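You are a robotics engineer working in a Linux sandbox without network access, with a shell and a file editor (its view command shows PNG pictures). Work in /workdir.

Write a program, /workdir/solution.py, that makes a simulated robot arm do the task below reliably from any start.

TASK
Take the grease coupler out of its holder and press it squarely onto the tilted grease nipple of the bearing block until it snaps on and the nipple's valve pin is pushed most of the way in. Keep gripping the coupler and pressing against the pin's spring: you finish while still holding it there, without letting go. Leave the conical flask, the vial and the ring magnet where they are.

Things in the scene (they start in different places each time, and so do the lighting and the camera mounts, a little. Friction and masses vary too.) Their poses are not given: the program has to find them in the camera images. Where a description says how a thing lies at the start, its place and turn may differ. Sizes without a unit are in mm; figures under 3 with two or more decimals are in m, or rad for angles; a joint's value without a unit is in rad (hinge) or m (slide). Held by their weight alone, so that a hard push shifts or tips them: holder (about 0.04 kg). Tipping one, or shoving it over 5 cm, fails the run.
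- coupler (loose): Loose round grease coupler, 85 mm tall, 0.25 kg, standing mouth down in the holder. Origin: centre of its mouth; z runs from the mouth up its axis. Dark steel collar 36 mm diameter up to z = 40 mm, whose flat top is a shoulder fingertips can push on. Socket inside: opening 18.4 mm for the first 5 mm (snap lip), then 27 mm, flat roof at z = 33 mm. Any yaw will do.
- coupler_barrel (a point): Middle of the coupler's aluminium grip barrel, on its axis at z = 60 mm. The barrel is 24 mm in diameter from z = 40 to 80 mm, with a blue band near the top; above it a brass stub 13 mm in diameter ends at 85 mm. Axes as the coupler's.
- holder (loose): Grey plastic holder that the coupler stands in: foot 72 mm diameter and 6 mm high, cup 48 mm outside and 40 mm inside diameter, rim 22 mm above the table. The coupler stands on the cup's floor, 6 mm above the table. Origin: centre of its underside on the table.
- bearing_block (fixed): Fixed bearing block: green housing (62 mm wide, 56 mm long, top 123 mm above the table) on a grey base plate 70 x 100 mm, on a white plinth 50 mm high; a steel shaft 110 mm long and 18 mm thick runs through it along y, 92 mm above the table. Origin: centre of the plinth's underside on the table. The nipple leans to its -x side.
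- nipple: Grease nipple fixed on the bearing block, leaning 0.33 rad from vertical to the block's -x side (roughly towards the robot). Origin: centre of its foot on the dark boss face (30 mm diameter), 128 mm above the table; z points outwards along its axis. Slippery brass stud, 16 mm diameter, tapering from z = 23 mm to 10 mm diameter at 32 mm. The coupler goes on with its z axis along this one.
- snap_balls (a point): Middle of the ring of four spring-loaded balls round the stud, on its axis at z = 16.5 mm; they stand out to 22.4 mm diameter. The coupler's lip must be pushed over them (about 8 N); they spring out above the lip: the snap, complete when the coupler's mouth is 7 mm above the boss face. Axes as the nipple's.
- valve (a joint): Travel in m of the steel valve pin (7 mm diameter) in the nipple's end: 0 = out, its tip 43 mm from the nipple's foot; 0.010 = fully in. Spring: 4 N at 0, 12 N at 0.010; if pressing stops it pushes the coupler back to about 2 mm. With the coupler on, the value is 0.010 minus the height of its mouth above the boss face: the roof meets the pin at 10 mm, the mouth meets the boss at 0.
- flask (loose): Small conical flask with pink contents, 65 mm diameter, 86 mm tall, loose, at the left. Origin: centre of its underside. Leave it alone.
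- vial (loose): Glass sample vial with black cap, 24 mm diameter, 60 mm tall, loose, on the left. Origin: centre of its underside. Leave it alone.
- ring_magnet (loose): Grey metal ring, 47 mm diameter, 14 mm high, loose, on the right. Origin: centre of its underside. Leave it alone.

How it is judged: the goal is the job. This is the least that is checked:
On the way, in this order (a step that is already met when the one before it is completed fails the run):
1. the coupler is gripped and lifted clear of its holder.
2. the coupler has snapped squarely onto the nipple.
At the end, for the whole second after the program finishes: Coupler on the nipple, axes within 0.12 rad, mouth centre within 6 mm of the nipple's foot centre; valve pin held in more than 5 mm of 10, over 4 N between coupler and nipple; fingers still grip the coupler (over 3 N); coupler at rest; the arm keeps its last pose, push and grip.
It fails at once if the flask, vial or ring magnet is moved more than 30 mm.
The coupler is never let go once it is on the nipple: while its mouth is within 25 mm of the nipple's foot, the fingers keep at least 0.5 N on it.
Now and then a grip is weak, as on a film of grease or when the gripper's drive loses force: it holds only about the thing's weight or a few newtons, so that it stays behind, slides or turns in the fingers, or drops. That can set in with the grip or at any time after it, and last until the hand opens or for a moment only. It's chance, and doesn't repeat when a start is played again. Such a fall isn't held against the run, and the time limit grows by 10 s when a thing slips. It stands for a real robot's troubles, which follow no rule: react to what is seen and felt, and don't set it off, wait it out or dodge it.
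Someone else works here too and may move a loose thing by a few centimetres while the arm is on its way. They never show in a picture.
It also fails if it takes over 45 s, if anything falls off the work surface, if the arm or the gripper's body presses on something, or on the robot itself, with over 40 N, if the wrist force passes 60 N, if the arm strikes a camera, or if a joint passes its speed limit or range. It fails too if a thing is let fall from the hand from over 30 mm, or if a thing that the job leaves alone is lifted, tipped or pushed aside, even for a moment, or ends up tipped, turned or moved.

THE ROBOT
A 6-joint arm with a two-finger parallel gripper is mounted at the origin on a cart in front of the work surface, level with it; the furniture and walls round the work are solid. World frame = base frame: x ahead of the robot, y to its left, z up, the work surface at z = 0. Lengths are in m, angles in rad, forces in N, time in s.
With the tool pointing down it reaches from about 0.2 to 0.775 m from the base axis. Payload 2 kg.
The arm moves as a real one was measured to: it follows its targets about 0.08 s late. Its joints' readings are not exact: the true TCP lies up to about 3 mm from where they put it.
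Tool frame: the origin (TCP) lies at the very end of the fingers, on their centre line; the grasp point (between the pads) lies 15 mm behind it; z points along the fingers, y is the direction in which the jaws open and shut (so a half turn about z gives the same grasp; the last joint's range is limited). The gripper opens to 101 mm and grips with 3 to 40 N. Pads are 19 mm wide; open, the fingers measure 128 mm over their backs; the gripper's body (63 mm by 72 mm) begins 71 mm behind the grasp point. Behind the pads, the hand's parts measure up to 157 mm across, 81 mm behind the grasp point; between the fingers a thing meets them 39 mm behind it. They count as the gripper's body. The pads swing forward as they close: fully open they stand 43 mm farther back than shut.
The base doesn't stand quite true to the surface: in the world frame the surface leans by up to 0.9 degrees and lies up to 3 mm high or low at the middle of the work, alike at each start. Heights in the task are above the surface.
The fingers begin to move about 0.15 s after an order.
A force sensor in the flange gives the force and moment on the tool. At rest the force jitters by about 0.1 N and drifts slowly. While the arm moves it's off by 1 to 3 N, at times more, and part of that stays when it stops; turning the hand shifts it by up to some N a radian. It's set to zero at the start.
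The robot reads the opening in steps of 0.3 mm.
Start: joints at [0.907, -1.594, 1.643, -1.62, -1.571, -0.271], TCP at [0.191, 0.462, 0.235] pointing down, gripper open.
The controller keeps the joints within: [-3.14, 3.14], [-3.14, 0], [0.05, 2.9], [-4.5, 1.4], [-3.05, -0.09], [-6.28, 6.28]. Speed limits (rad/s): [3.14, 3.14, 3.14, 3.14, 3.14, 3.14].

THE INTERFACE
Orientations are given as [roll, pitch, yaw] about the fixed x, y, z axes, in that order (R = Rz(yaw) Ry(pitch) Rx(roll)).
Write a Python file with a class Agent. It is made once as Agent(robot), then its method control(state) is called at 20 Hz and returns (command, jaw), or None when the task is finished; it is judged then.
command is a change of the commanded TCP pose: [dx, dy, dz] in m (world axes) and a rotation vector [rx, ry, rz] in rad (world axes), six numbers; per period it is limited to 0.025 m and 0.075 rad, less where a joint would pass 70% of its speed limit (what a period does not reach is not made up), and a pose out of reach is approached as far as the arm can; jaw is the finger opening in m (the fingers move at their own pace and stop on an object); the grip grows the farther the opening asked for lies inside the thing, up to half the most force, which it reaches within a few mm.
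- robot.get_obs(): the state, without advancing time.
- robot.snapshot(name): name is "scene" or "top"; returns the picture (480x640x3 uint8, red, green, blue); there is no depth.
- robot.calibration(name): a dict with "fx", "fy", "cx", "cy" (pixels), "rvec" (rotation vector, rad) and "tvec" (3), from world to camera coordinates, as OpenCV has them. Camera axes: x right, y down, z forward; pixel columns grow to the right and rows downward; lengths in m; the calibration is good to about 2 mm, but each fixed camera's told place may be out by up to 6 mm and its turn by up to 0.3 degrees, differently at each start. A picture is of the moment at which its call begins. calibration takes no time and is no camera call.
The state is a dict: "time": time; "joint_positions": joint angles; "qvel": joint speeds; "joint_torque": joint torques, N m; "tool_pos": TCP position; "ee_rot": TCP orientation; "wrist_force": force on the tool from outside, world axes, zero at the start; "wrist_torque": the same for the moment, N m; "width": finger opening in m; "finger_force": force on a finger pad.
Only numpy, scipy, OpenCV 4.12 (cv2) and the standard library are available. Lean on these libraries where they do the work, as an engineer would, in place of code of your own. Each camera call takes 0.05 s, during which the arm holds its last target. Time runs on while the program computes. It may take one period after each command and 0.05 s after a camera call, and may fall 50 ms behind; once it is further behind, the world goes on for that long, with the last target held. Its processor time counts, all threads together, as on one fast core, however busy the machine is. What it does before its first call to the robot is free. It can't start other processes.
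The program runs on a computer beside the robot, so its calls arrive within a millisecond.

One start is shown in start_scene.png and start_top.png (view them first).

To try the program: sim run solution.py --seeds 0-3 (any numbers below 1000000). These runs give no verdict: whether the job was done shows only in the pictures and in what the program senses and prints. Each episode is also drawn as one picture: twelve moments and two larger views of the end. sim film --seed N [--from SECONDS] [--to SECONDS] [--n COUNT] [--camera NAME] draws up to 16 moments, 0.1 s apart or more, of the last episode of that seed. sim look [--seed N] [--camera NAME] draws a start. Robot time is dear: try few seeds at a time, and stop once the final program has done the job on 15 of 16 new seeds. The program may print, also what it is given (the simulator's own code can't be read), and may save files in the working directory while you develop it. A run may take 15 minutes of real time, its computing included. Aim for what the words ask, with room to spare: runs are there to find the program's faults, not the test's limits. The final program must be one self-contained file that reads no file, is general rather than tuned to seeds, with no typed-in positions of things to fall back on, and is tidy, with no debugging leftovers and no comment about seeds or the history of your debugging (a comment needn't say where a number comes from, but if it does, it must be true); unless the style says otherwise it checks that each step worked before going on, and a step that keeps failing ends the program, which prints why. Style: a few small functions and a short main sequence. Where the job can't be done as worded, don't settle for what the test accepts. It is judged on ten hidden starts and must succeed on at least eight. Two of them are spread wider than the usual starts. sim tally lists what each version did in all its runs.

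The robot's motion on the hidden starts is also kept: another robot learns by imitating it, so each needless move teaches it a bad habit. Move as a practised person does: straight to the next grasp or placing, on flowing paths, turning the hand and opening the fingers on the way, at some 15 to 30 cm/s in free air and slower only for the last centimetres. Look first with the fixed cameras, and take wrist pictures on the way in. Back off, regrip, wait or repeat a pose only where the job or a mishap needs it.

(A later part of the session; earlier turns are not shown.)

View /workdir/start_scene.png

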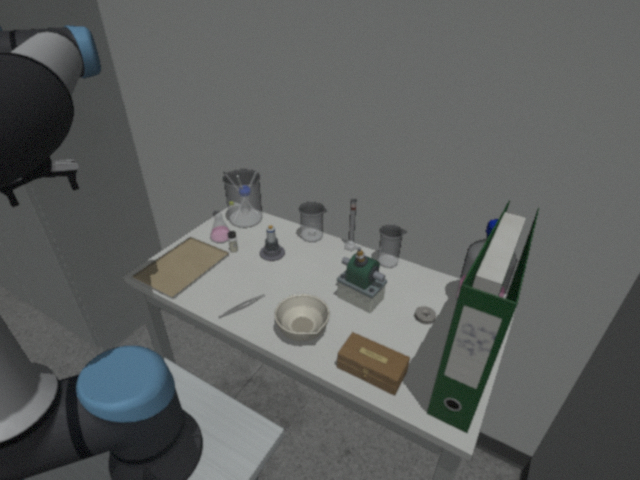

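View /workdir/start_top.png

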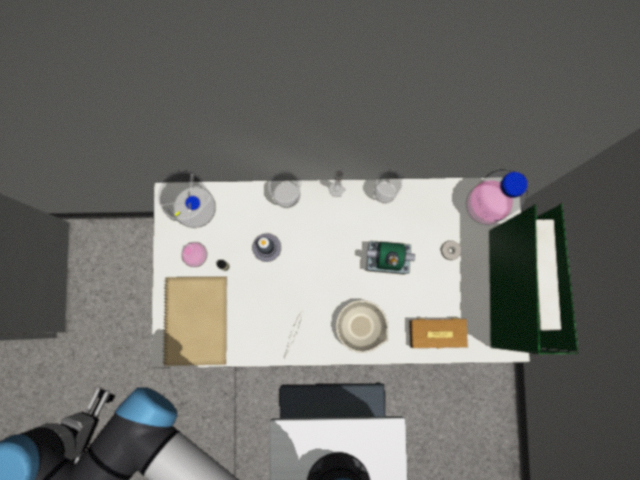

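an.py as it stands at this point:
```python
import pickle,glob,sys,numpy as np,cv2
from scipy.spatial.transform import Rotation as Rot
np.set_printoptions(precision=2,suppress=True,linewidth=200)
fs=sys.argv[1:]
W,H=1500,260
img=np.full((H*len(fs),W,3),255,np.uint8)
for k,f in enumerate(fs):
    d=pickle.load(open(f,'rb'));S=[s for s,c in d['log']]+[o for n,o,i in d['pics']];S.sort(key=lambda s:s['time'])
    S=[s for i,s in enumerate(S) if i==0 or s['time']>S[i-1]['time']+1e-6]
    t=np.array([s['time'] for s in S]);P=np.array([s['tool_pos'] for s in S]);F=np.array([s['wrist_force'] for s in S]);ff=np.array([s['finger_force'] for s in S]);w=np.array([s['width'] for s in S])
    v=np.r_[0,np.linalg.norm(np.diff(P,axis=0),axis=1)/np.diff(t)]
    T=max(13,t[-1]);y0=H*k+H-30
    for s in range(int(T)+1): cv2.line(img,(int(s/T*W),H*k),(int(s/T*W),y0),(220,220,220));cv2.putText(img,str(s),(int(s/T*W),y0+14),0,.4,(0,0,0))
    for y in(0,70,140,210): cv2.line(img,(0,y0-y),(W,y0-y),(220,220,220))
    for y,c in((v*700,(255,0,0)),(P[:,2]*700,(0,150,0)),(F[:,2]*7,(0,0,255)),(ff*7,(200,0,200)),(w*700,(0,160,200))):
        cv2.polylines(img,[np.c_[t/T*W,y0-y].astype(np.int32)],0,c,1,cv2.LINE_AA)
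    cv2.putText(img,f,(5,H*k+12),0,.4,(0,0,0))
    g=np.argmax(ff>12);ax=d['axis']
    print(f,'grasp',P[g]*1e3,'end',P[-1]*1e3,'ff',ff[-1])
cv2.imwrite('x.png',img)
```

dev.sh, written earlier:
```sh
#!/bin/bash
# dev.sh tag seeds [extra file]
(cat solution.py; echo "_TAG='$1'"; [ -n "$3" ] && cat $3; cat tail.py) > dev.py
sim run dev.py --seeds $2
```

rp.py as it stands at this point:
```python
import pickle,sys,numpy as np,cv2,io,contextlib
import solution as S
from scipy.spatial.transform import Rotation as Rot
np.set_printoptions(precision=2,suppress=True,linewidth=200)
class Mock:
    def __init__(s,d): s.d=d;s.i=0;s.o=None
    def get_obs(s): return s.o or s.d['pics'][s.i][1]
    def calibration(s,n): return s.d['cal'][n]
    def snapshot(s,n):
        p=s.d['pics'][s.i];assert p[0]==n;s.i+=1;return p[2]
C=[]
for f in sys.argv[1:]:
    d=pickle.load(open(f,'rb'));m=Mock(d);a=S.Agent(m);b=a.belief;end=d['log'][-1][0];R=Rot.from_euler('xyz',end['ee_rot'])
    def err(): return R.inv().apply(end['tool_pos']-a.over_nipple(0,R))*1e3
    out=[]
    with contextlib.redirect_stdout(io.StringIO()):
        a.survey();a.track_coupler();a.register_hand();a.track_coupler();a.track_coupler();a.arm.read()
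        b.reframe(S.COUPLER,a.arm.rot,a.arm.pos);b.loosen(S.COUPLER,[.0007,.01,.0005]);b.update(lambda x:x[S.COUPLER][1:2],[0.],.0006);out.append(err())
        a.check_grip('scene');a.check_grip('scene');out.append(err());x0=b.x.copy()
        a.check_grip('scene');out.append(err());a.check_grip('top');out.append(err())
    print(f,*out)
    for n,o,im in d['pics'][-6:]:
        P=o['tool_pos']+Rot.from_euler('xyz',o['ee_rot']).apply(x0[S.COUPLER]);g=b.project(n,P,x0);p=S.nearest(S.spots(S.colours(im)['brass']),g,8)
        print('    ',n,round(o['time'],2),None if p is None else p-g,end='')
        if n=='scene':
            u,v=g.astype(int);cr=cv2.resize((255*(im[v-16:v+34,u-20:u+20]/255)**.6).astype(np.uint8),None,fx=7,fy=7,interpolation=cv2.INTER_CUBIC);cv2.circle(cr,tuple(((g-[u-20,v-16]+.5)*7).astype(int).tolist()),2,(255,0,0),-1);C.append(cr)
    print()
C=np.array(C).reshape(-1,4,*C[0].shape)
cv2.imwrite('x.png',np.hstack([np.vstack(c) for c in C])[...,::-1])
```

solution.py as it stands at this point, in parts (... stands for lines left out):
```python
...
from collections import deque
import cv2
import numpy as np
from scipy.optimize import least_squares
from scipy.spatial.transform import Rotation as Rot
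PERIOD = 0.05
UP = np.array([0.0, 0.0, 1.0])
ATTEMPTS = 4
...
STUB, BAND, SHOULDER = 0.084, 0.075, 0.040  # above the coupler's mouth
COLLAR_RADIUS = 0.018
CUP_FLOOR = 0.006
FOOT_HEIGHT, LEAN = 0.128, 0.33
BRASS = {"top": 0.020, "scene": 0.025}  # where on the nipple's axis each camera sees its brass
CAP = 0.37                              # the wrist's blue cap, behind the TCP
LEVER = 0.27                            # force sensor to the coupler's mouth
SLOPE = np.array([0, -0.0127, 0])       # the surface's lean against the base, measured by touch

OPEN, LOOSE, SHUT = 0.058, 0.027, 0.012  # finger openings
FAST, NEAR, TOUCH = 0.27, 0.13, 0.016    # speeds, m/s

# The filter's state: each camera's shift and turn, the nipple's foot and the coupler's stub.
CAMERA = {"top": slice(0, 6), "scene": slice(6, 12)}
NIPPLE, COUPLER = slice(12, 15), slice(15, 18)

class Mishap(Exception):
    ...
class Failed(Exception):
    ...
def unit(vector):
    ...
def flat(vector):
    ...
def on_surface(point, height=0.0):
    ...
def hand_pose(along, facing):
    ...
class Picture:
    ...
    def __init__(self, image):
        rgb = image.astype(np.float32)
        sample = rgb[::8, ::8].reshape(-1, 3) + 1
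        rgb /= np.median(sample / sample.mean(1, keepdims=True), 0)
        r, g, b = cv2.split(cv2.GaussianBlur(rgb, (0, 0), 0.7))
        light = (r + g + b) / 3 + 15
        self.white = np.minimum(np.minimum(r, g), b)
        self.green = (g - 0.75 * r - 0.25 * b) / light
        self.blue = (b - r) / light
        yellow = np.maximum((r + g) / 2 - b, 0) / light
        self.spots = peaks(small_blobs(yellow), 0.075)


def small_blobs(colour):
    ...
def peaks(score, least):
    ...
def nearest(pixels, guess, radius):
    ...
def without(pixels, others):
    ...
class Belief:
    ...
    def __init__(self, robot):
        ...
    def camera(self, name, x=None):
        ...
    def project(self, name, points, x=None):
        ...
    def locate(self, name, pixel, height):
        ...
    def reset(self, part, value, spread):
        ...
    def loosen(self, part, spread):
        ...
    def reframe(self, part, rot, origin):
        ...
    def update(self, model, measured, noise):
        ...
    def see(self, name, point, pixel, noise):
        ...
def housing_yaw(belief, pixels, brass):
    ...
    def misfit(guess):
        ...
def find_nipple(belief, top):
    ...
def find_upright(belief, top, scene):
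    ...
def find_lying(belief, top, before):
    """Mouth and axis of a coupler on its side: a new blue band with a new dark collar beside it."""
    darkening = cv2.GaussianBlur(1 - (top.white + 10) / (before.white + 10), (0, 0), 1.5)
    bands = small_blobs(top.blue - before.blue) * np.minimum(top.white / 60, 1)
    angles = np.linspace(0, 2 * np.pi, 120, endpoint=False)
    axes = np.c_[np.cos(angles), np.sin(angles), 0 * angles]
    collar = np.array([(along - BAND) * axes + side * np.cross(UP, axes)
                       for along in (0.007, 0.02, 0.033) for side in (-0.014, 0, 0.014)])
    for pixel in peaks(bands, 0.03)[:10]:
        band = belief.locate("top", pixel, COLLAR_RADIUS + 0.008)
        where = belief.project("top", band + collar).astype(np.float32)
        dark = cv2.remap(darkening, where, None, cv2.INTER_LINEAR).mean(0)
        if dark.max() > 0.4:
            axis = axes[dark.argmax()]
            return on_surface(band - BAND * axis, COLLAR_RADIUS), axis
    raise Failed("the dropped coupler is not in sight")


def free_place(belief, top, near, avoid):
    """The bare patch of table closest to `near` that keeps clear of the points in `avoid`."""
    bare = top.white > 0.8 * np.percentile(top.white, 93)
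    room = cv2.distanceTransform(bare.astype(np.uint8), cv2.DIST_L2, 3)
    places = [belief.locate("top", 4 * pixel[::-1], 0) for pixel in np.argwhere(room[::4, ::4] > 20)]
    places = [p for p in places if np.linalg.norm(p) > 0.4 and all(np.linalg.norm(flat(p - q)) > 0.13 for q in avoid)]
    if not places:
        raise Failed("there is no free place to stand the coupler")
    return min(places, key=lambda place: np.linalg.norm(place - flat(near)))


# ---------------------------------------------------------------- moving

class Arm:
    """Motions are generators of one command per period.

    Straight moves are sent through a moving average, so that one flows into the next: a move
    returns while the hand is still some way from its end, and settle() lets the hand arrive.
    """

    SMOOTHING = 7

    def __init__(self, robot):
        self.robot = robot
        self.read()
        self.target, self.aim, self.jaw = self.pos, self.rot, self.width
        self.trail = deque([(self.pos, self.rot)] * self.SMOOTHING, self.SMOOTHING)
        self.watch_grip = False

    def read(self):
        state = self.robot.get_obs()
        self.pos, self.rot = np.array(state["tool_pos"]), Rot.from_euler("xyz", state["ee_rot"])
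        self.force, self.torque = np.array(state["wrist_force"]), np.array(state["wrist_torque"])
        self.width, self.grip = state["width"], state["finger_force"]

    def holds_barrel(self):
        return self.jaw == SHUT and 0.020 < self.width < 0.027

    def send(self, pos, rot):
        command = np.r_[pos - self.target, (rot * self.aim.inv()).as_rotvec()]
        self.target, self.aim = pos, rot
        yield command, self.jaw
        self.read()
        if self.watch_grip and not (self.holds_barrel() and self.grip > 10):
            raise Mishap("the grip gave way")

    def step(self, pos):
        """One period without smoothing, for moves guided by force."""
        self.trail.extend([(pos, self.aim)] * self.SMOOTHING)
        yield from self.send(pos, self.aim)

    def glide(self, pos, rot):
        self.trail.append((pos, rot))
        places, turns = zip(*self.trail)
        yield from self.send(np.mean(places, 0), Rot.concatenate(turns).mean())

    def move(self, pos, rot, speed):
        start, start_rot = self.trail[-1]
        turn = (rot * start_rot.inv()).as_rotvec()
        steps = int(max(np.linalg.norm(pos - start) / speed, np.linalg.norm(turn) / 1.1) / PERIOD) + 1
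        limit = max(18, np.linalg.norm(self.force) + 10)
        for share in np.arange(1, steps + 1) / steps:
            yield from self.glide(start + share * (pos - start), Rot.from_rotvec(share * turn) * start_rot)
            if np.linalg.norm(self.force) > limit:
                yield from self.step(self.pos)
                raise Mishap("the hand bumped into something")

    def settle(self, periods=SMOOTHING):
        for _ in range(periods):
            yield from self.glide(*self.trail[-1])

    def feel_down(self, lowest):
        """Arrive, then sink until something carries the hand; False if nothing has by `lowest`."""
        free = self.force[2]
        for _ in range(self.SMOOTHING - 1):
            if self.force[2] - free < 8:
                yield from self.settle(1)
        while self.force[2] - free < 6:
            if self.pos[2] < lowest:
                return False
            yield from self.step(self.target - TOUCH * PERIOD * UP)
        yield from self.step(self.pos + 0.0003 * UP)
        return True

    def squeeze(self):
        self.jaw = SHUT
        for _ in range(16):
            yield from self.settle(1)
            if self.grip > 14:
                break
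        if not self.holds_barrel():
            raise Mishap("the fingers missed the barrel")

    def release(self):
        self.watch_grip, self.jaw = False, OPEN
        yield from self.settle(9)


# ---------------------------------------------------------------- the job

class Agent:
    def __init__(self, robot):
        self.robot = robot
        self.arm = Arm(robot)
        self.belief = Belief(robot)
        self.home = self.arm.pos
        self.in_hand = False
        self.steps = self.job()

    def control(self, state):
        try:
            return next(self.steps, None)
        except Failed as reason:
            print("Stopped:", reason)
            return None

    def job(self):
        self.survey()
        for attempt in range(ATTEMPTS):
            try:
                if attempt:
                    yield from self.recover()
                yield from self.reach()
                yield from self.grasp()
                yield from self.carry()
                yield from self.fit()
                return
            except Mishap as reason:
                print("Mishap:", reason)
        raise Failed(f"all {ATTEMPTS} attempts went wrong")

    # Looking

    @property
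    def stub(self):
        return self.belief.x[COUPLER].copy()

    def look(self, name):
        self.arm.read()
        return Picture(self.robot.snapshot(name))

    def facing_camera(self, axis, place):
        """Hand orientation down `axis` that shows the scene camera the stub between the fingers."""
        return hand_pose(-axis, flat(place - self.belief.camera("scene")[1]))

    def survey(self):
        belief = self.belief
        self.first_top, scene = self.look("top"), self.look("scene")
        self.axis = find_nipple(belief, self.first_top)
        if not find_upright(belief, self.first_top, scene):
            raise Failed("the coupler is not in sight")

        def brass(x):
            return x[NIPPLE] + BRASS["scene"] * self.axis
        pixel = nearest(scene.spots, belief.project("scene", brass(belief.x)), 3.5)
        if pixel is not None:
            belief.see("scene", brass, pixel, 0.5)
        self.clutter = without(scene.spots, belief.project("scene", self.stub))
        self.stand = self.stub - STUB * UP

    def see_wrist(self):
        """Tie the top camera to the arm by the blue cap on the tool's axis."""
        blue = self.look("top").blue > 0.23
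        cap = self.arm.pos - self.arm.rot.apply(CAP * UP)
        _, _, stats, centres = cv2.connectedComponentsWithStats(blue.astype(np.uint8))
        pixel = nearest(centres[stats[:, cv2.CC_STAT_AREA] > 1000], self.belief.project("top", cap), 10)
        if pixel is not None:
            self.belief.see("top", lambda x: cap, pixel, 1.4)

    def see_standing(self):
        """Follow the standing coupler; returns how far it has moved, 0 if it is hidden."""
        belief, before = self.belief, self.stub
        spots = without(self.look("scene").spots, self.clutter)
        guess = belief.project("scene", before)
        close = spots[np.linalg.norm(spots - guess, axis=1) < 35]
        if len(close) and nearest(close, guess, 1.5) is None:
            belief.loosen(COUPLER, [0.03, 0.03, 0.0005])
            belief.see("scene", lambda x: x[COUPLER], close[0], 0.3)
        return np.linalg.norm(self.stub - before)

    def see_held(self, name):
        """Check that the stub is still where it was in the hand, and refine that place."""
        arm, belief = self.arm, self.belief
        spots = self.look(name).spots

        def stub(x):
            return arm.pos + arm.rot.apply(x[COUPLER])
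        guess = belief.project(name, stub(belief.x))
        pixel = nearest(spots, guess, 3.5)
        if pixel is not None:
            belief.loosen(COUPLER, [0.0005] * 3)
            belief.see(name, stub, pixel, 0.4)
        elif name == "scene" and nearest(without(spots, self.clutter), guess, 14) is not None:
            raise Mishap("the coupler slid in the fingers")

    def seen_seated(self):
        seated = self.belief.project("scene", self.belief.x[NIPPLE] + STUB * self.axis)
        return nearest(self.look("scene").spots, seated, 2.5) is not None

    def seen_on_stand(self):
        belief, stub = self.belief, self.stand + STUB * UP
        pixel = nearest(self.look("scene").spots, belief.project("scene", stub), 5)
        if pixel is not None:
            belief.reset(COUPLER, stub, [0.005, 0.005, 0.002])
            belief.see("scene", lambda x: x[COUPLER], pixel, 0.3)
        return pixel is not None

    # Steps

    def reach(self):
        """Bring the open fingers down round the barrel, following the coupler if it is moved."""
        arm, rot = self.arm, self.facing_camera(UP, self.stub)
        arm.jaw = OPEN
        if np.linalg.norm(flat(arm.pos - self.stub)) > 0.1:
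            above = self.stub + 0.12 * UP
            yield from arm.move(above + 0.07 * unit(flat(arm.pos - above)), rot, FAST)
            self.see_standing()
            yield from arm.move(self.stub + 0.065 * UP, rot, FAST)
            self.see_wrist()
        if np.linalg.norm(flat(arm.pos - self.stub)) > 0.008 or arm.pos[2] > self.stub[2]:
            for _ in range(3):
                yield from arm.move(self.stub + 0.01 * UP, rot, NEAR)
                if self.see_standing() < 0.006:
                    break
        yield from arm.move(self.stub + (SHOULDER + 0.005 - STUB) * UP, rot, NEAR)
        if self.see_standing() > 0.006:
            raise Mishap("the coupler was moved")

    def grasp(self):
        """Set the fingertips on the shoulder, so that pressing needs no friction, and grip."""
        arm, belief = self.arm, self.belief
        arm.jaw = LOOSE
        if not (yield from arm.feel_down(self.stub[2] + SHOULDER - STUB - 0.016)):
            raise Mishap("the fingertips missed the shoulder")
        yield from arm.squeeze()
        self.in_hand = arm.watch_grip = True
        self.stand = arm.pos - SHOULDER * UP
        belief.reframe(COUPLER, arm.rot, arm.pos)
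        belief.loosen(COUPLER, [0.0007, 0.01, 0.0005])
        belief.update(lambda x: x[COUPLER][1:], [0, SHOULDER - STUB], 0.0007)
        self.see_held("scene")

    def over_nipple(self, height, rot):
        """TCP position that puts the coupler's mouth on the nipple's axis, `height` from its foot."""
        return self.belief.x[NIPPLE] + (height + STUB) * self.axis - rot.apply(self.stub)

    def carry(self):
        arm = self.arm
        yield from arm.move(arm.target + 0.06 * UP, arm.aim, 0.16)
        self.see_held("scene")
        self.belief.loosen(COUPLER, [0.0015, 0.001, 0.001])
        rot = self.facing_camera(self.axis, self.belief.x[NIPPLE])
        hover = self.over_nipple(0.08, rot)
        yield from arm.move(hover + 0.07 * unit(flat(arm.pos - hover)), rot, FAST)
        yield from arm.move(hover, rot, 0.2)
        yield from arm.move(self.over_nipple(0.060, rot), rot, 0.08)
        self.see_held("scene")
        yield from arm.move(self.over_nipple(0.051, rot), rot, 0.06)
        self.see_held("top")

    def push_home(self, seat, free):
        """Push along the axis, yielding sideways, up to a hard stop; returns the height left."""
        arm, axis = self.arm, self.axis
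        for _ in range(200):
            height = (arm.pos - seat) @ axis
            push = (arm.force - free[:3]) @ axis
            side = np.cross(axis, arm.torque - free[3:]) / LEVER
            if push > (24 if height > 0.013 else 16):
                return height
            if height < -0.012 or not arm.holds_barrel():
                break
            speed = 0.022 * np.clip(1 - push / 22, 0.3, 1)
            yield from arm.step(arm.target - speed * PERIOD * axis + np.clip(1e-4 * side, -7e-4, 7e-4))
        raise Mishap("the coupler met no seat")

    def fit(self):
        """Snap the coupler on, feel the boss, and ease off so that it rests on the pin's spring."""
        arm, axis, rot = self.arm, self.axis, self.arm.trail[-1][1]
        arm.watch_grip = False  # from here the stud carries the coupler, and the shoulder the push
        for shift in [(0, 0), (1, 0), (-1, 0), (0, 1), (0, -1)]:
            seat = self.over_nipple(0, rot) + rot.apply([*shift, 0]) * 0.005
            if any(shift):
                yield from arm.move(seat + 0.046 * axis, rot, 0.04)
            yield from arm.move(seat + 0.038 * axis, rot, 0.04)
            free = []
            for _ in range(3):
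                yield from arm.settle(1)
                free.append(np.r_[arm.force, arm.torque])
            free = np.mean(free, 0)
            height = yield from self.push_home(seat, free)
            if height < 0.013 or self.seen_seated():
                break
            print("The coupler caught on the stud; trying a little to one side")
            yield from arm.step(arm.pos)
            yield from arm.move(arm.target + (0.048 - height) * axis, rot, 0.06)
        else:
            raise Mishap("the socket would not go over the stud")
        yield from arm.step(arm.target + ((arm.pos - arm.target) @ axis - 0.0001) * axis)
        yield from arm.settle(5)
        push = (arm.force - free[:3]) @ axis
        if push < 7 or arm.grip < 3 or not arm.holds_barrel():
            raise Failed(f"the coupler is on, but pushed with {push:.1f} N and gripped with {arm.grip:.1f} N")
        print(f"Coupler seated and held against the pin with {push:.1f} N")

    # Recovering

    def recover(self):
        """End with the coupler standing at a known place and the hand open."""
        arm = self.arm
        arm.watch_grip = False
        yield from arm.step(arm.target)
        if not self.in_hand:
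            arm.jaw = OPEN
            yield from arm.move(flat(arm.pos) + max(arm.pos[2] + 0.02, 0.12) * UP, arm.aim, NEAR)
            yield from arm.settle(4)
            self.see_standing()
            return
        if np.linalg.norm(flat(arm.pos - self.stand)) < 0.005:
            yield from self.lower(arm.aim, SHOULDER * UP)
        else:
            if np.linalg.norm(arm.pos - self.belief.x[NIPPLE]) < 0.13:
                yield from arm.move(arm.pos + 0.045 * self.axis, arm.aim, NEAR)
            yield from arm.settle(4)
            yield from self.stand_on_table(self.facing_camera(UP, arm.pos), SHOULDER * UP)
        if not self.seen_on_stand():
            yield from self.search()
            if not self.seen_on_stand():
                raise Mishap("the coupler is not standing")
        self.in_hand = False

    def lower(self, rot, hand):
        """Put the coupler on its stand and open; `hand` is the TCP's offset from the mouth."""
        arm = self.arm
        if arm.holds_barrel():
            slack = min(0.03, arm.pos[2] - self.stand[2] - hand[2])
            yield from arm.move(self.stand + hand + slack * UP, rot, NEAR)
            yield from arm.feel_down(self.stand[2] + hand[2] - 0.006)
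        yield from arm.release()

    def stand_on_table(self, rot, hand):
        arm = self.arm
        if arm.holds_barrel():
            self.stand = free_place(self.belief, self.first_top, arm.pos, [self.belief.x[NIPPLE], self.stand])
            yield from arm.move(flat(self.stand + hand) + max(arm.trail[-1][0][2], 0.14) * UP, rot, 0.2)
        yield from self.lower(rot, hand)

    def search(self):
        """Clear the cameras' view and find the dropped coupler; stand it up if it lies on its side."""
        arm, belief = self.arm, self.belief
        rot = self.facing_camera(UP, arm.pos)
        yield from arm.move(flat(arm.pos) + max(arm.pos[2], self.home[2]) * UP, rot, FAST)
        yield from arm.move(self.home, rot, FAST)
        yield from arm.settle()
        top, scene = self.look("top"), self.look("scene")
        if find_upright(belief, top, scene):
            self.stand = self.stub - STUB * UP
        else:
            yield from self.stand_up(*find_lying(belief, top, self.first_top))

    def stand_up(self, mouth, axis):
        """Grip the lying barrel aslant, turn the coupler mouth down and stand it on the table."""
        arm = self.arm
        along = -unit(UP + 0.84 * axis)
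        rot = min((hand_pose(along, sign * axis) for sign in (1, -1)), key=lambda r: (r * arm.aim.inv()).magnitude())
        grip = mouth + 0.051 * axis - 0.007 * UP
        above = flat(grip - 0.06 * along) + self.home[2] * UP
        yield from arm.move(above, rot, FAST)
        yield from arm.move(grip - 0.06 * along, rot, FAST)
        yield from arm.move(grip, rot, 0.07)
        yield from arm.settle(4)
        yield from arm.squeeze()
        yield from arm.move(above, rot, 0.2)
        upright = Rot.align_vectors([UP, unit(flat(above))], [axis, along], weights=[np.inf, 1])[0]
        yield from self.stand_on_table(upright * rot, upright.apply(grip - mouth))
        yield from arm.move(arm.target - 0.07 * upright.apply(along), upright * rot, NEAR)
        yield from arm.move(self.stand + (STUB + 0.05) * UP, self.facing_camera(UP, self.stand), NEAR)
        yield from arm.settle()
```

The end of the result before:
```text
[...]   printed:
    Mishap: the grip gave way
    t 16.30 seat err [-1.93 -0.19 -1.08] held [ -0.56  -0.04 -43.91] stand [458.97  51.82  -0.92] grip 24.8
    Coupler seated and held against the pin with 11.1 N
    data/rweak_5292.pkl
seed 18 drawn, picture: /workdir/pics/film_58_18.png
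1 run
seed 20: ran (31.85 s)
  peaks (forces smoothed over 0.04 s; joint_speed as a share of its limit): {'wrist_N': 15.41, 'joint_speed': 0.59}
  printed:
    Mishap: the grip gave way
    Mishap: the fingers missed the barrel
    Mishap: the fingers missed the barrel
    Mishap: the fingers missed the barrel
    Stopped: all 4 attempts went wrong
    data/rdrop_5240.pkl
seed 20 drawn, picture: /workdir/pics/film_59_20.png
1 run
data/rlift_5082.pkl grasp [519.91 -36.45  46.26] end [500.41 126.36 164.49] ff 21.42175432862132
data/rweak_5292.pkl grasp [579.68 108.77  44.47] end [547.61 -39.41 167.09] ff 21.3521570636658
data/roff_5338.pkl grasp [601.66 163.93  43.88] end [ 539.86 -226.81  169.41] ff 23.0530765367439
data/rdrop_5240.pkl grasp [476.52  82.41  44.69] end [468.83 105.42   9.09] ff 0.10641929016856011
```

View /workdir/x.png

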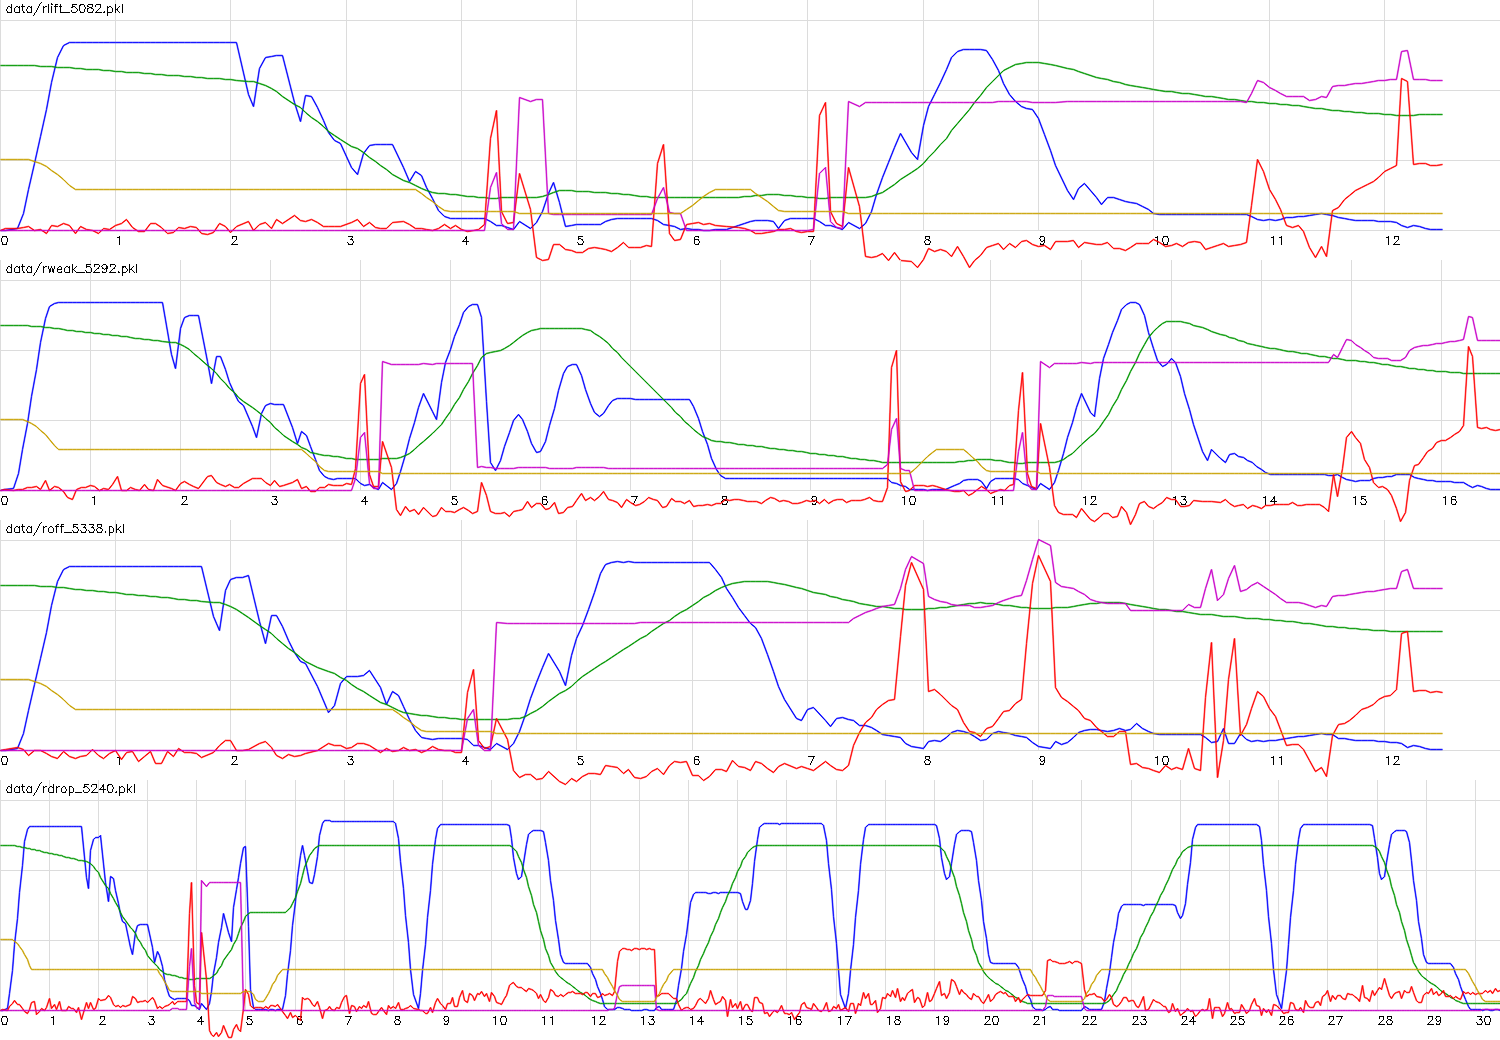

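```bash
cd /workdir; sim film --seed 20 --from 4.8 --to 14 --n 16 --camera scene; sim look --seed 102 --camera top
```

View /workdir/pics/film_59_20.png

```text
picture: /workdir/pics/part_1_20.png
picture: /workdir/pics/look_1.png
```

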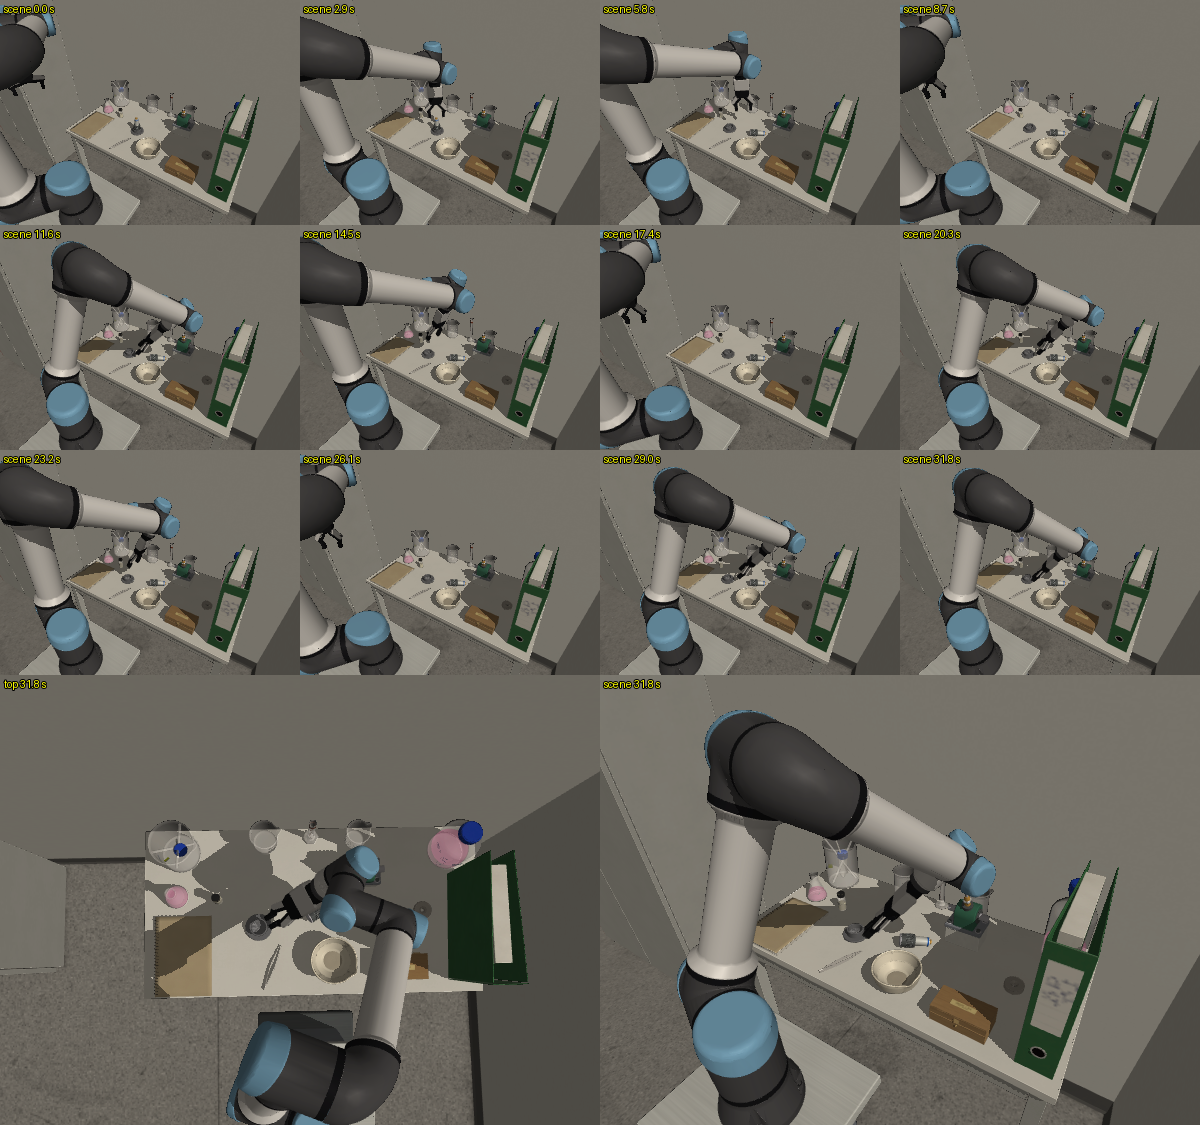

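```bash
cd /workdir; cat > chk4.py <<'E'
import pickle,sys,numpy as np,cv2
import solution as S
np.set_printoptions(precision=3,suppress=True,linewidth=200)
exec(open('rp.py').read().split('C=[]')[0].split('np.set_printoptions')[1].split('\n',1)[1])
d=pickle.load(open(sys.argv[1],'rb'));a=S.Agent(Mock(d));a.survey();b=a.belief;bef=a.first_top;T=[]
for n,o,im in d['pics'][2:]:
    if n=='top' and o['tool_pos'][1]>.4:
        top=S.Picture(im);print(o['time'],o['tool_pos'],S.find_lying(b,top,bef))
        bands=S.small_blobs(top.blue-bef.blue)*np.minimum(top.white/60,1);print([(p.round(),bands[int(p[1]+.5),int(p[0]+.5)].round(3)) for p in S.peaks(bands,.03)[:5]])
        dk=cv2.GaussianBlur(1-(top.white+10)/(bef.white+10),(0,0),1.5)
        T.append(np.hstack([cv2.resize(x[180:330,220:420],None,fx=3,fy=3,interpolation=cv2.INTER_CUBIC) for x in (d['pics'][0][2],im,np.dstack([np.clip(dk*255,0,255),dk*0,np.clip(bands*2500,0,255)]).astype(np.uint8))]))
cv2.imwrite('x.png',np.vstack(T[:2])[...,::-1])
E
python3 chk4.py data/rdrop_5240.pkl
```

View /workdir/x.png

View /workdir/pics/look_1.png

```text
8.35 [0.192 0.461 0.235] (array([0.448, 0.149, 0.016]), array([ 0.407, -0.914,  0.   ]))
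[(array([295., 269.]), np.float32(0.501)), (array([356., 252.]), np.float32(0.168)), (array([354., 249.]), np.float32(0.162)), (array([171., 392.]), np.float32(0.085)), (array([180., 404.]), np.float32(0.078))]
17.05 [0.192 0.461 0.235] (array([0.438, 0.143, 0.016]), array([ 0.545, -0.839,  0.   ]))
[(array([295., 269.]), np.float32(0.506)), (array([356., 252.]), np.float32(0.166)), (array([354., 249.]), np.float32(0.161)), (array([171., 392.]), np.float32(0.08)), (array([176., 415.]), np.float32(0.074))]
25.9 [0.192 0.461 0.235] (array([0.445, 0.147, 0.016]), array([ 0.454, -0.891,  0.   ]))
[(array([295., 269.]), np.float32(0.506)), (array([356., 252.]), np.float32(0.168)), (array([354., 249.]), np.float32(0.163)), (array([179., 402.]), np.float32(0.081)), (array([171., 392.]), np.float32(0.078))]
```

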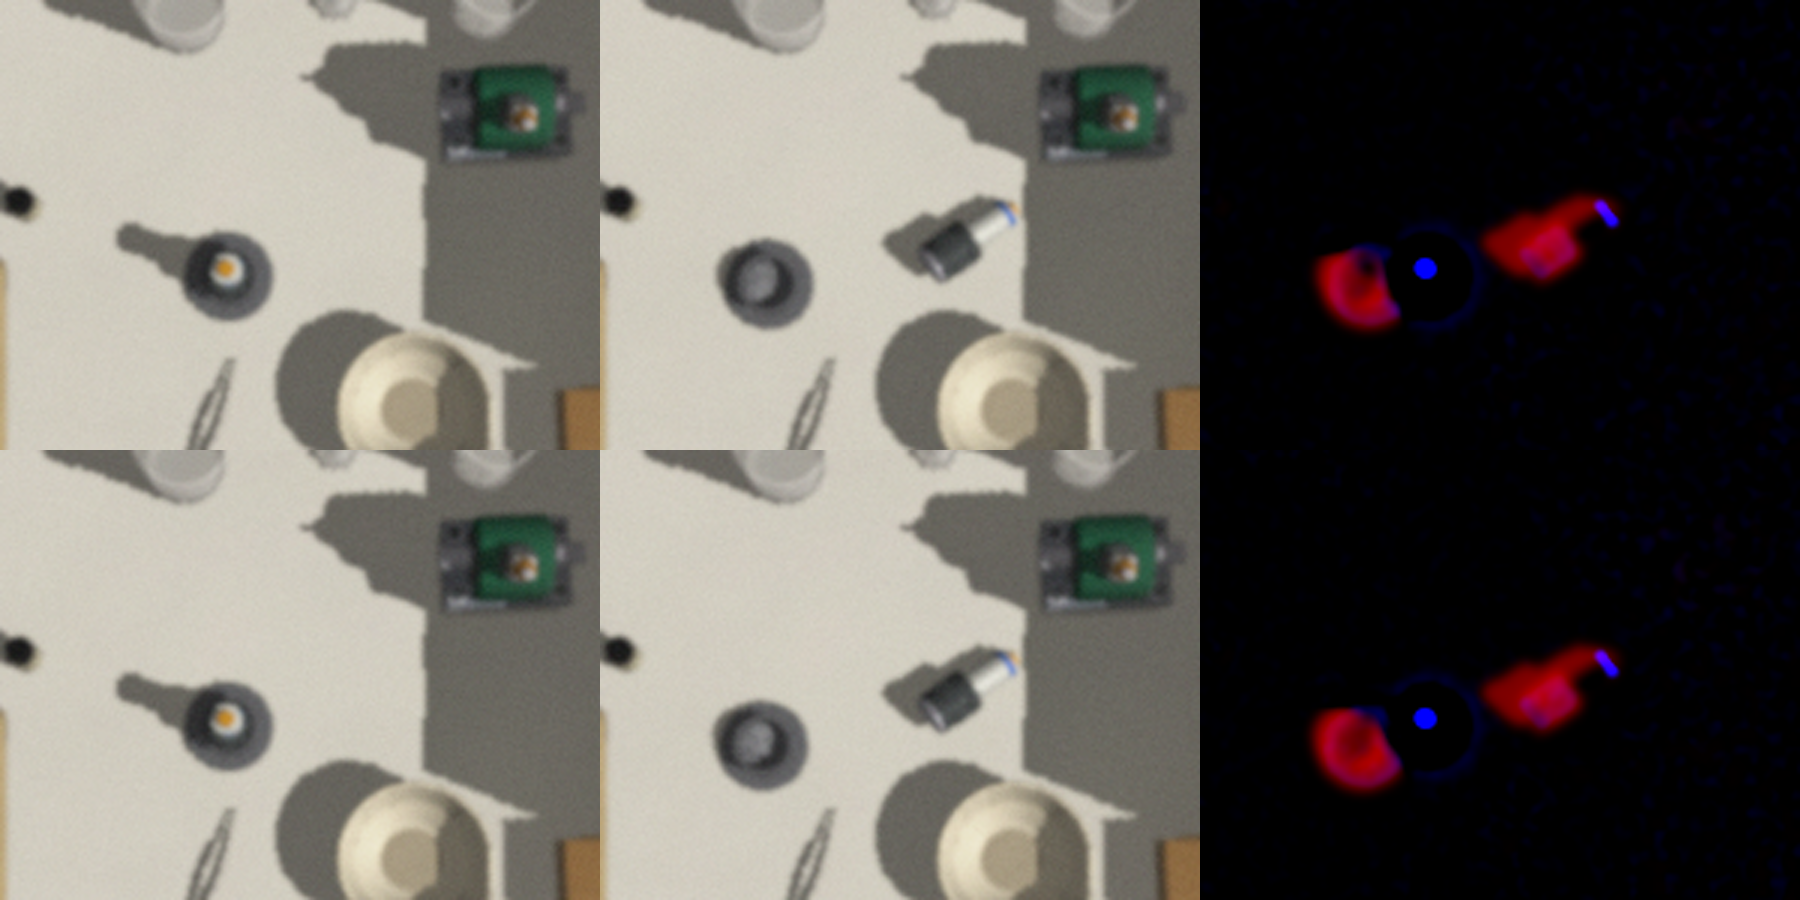

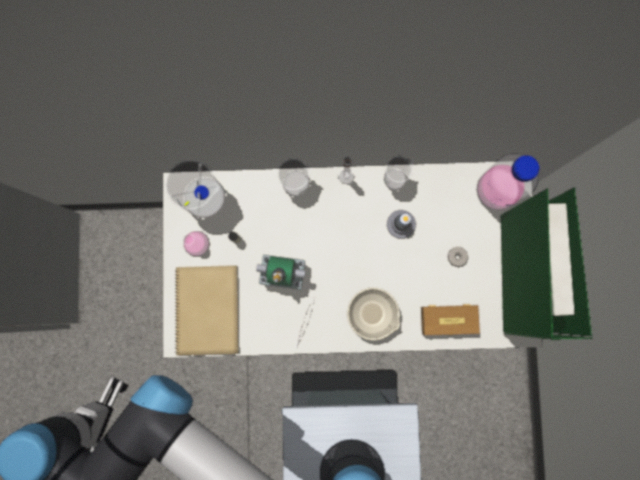

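```bash
cd /workdir; python3 - <<'E'
s=open('solution.py').read()
def rep(a,b):
    global s
    assert s.count(a)>=1,a
    s=s.replace(a,b)
rep("self.blue = (b - r) / light","self.blue = np.maximum(b - r, 0) / light")
rep("bands = small_blobs(top.blue - before.blue) * np.minimum(top.white / 60, 1)","bands = small_blobs(cv2.GaussianBlur(top.blue - before.blue, (0, 0), 1.5)) * np.minimum(top.white / 60, 1)")
rep("peaks(bands, 0.03)","peaks(bands, 0.015)")
rep("""        dark = cv2.remap(darkening, where, None, cv2.INTER_LINEAR).mean(0)
        if dark.max() > 0.4:""","""        dark = np.mean(cv2.remap(darkening, where, None, cv2.INTER_LINEAR) ** 3, axis=0)
        if dark.max() > 0.4 ** 3:""")
rep('''        for shift in [(0, 0), (1, 0), (-1, 0), (0, 1), (0, -1)]:
            seat = self.over_nipple(0, rot) + rot.apply([*shift, 0]) * 0.005
            if any(shift):
                yield from arm.move(seat + 0.046 * axis, rot, 0.04)
            yield from arm.move(seat + 0.038 * axis, rot, 0.04)
            free = []
            for _ in range(3):
                yield from arm.settle(1)
                free.append(np.r_[arm.force, arm.torque])
            free = np.mean(free, 0)
            height = yield from self.push_home(seat, free)
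            if height < 0.013 or self.seen_seated():
                break
            print("The coupler caught on the stud; trying a little to one side")
            yield from arm.step(arm.pos)
            yield from arm.move(arm.target + (0.048 - height) * axis, rot, 0.06)
        else:
            raise Mishap("the socket would not go over the stud")
''','''        seat = self.over_nipple(0, rot)
        yield from arm.move(seat + 0.038 * axis, rot, 0.04)
        free = yield from arm.free_load()
        shifts = list(0.005 * rot.apply([(0, 1, 0), (0, -1, 0), (1, 0, 0), (-1, 0, 0)]))
        while (yield from self.push_home(seat, free)) > 0.013 and not self.seen_seated():
            yield from arm.step(arm.pos)
            if not shifts:
                raise Mishap("the socket would not go over the stud")
            print("The coupler caught on the stud; trying a little to one side")
            yield from arm.move(arm.target + (0.047 - (arm.target - seat) @ axis) * axis, rot, 0.06)
            yield from arm.move(seat + shifts.pop() + 0.047 * axis, rot, 0.04)
            yield from arm.settle(4)
''')
rep('''    def feel_down(''','''    def free_load(self):
        """The mean wrist force and moment over the next periods, while nothing is touched."""
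        loads = []
        for _ in range(3):
            yield from self.settle(1)
            loads.append(np.r_[self.force, self.torque])
        return np.mean(loads, axis=0)

    def feel_down(''')
open('solution.py','w').write(s)
E
python3 chk4.py data/rdrop_5240.pkl; python3 chk3.py 2>&1| grep -o 'band [0-9.]*' | sort | head -3; ./dev.sh drop 20-22 i_drop.py;  for s in 100 101 103; do sim look --seed $s --camera top; done; python3 an.py data/rdrop*; python3 -c "
import cv2,numpy as np
cv2.imwrite('t.png',np.hstack([cv2.imread(f'pics/look_{i}.png')[130:380,130:600] for i in (2,3,4)]))"
```

View /workdir/x.png

View /workdir/t.png

```text
8.35 [0.192 0.461 0.235] (array([0.486, 0.002, 0.018]), array([ 0.454, -0.891,  0.   ]))
[(array([356., 252.]), np.float32(0.157)), (array([354., 249.]), np.float32(0.152)), (array([171., 392.]), np.float32(0.086)), (array([180., 405.]), np.float32(0.078)), (array([176., 415.]), np.float32(0.075))]
17.05 [0.192 0.461 0.235] (array([0.486, 0.002, 0.018]), array([ 0.454, -0.891,  0.   ]))
[(array([356., 252.]), np.float32(0.155)), (array([354., 249.]), np.float32(0.15)), (array([171., 392.]), np.float32(0.081)), (array([179., 403.]), np.float32(0.075)), (array([176., 415.]), np.float32(0.075))]
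25.9 [0.192 0.461 0.235] (array([0.486, 0.002, 0.018]), array([ 0.454, -0.891,  0.   ]))
[(array([356., 252.]), np.float32(0.158)), (array([354., 249.]), np.float32(0.153)), (array([179., 402.]), np.float32(0.081)), (array([171., 392.]), np.float32(0.079)), (array([176., 415.]), np.float32(0.077))]
band 0.10
band 0.13
band 0.13
seed 20: stopped at 11.57 s: the arm or the gripper's body pressed on something with over 40 N (gripper body/arm wrist3 on stud_2) (11.57 s)
  peaks (forces smoothed over 0.04 s; joint_speed as a share of its limit): {'wrist_N': 52.04, 'joint_speed': 0.53}
  printed:
    Mishap: the grip gave way
seed 21: stopped at 11.31 s: the force at the wrist passed 60 N (11.31 s)
  peaks (forces smoothed over 0.04 s; joint_speed as a share of its limit): {'wrist_N': 67.7, 'joint_speed': 0.33}
  printed:
    Mishap: the grip gave way
seed 22: stopped at 11.51 s: the force at the wrist passed 60 N (11.51 s)
  peaks (forces smoothed over 0.04 s; joint_speed as a share of its limit): {'wrist_N': 62.29, 'joint_speed': 0.4}
  printed:
    Mishap: the grip gave way
seed 20 drawn, picture: /workdir/pics/film_62_20.png
seed 21 drawn, picture: /workdir/pics/film_62_21.png
seed 22 drawn, picture: /workdir/pics/film_62_22.png
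3 run
picture: /workdir/pics/look_2.png
picture: /workdir/pics/look_3.png
picture: /workdir/pics/look_4.png
data/rdrop_5240.pkl grasp [476.52  82.41  44.69] end [468.83 105.42   9.09] ff 0.10641929016856011
```

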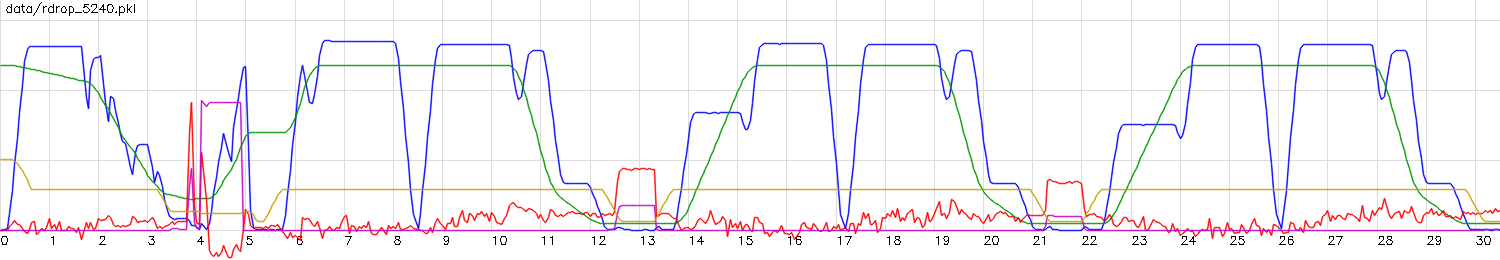

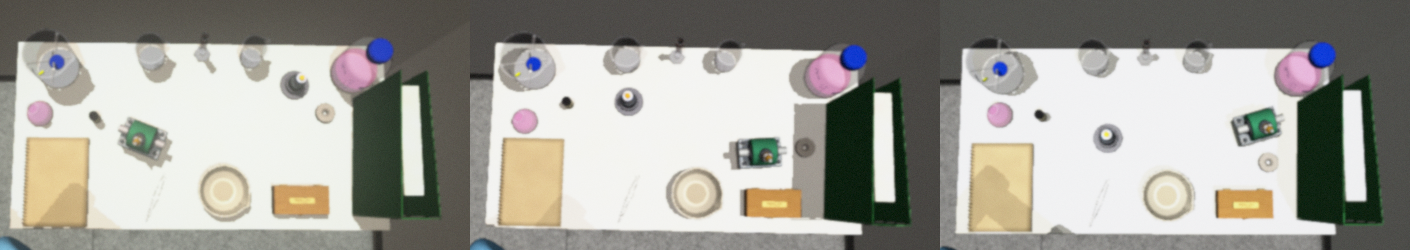

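```bash
cd /workdir; python3 - <<'E'
s=open('solution.py').read()
def rep(a,b):
    global s
    assert s.count(a)>=1,a
    s=s.replace(a,b)
a=s.index('    # Recovering')
s=s[:a]+'''    # Recovering

    def recover(self):
        """End with the coupler standing at a known place and the hand open."""
        arm = self.arm
        arm.watch_grip = False
        yield from arm.step(arm.target)
        if not self.lifted:
            arm.jaw = OPEN
            yield from arm.move(on_surface(arm.pos, max(arm.pos[2] + 0.02, 0.12)), arm.aim, NEAR)
            yield from arm.settle(4)
            self.see_standing()
            return
        if arm.holds_barrel():
            yield from self.put_down()
        yield from arm.release()
        if not self.seen_on_stand():
            yield from self.search()
            if not self.seen_on_stand():
                raise Mishap("the coupler is not standing")
        self.lifted = False

    def put_down(self):
        """Lower the coupler where it stood if it is still above that place, else on the bare table."""
        arm, foot, rot = self.arm, self.belief.x[NIPPLE], self.arm.aim
        if np.linalg.norm(flat(arm.pos - self.stand)) > 0.005:
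            if np.linalg.norm(arm.pos - foot) < 0.13:
                yield from arm.move(arm.target + 0.045 * self.axis, rot, NEAR)
            self.stand = free_place(self.belief, self.first_top, arm.pos, [foot, self.stand])
            rot = self.facing_camera(UP, self.stand)
            yield from arm.move(on_surface(self.stand, max(arm.trail[-1][0][2], 0.14)), rot, 0.2)
        down = self.stand + SHOULDER * UP
        yield from arm.move(down + min(0.03, arm.pos[2] - down[2]) * UP, rot, NEAR)
        yield from arm.feel_down(down[2] - 0.006)

    def search(self):
        """Clear the cameras' view and find the dropped coupler; stand it up if it lies on its side."""
        arm, belief = self.arm, self.belief
        rot = self.facing_camera(UP, arm.pos)
        yield from arm.move(on_surface(arm.pos, max(arm.pos[2], self.home[2])), rot, FAST)
        yield from arm.move(self.home, rot, FAST)
        yield from arm.settle()
        top, scene = self.look("top"), self.look("scene")
        if find_upright(belief, top, scene):
            self.stand = self.stub - STUB * UP
        else:
            yield from self.stand_up(*find_lying(belief, top, self.first_top))

    def stand_up(self, mouth, axis):
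        """Pinch the lying barrel lightly, as a hinge, and rock the coupler up over its mouth's edge."""
        arm = self.arm
        edge, lever = mouth - COLLAR_RADIUS * UP, 0.063 * axis + COLLAR_RADIUS * UP
        if np.linalg.norm(flat(edge + lever - self.belief.x[NIPPLE])) < 0.085:
            raise Failed("the dropped coupler lies too near the block for the hand")
        self.stand = edge - COLLAR_RADIUS * axis
        facing = self.facing_camera(UP, self.stand)
        rot = hand_pose(-UP, np.copysign(1, facing.apply([1, 0, 0]) @ axis) * axis)
        arc = edge - 0.011 * UP + Rot.from_rotvec(np.outer(np.linspace(0, np.pi / 2, 10), np.cross(axis, UP))).apply(lever)
        yield from arm.move(on_surface(arc[0], self.home[2]), rot, FAST)
        yield from arm.move(arc[0] + 0.05 * UP, rot, 0.2)
        yield from arm.move(arc[0], rot, 0.07)
        yield from arm.settle(4)
        arm.jaw = PINCH
        yield from arm.settle(12)
        for point in arc[1:]:
            yield from arm.move(point, rot, 0.07)
        yield from arm.settle()
        yield from arm.release()
        yield from arm.move(self.stand + (STUB + 0.02) * UP, rot, NEAR)
        yield from arm.move(self.stand + (STUB + 0.03) * UP, facing, NEAR)
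        yield from arm.settle()
'''
rep("self.in_hand","self.lifted")
rep("OPEN, LOOSE, SHUT = 0.058, 0.027, 0.012  # finger openings","OPEN, LOOSE, PINCH, SHUT = 0.058, 0.027, 0.0238, 0.012  # finger openings")
open('solution.py','w').write(s)
E
sed -i 's/in_hand/lifted/g' i_*.py; ./dev.sh drop 20-22 i_drop.py;python3 an.py data/rdrop*
```

View /workdir/x.png

```text
seed 20: ran (39.55 s)
  peaks (forces smoothed over 0.04 s; joint_speed as a share of its limit): {'wrist_N': 15.41, 'joint_speed': 0.42}
  printed:
    Mishap: the grip gave way
    Mishap: the coupler is not standing
    Mishap: the coupler is not standing
    Stopped: the dropped coupler is not in sight
    data/rdrop_5240.pkl
seed 21: ran (30.7 s)
  peaks (forces smoothed over 0.04 s; joint_speed as a share of its limit): {'wrist_N': 57.16, 'joint_speed': 0.34}
  printed:
    Mishap: the grip gave way
    Mishap: the hand bumped into something
    Mishap: the hand bumped into something
    Mishap: the hand bumped into something
    Stopped: all 4 attempts went wrong
    data/rdrop_5524.pkl
seed 22: ran (37.3 s)
  peaks (forces smoothed over 0.04 s; joint_speed as a share of its limit): {'wrist_N': 11.75, 'joint_speed': 0.3}
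  printed:
    Mishap: the grip gave way
    Mishap: the coupler is not standing
    Mishap: the coupler is not standing
    Stopped: the dropped coupler is not in sight
    data/rdrop_5456.pkl
seed 20 drawn, picture: /workdir/pics/film_65_20.png
seed 21 drawn, picture: /workdir/pics/film_65_21.png
seed 22 drawn, picture: /workdir/pics/film_65_22.png
3 run
data/rdrop_5240.pkl grasp [476.52  82.41  44.69] end [191.32 461.94 234.94] ff 0.0
data/rdrop_5456.pkl grasp [579.53 110.32  44.5 ] end [191.32 461.94 234.96] ff 0.0
data/rdrop_5524.pkl grasp [506.41 -30.71  46.19] end [470.51  91.19  78.59] ff 15.682522058486938
```

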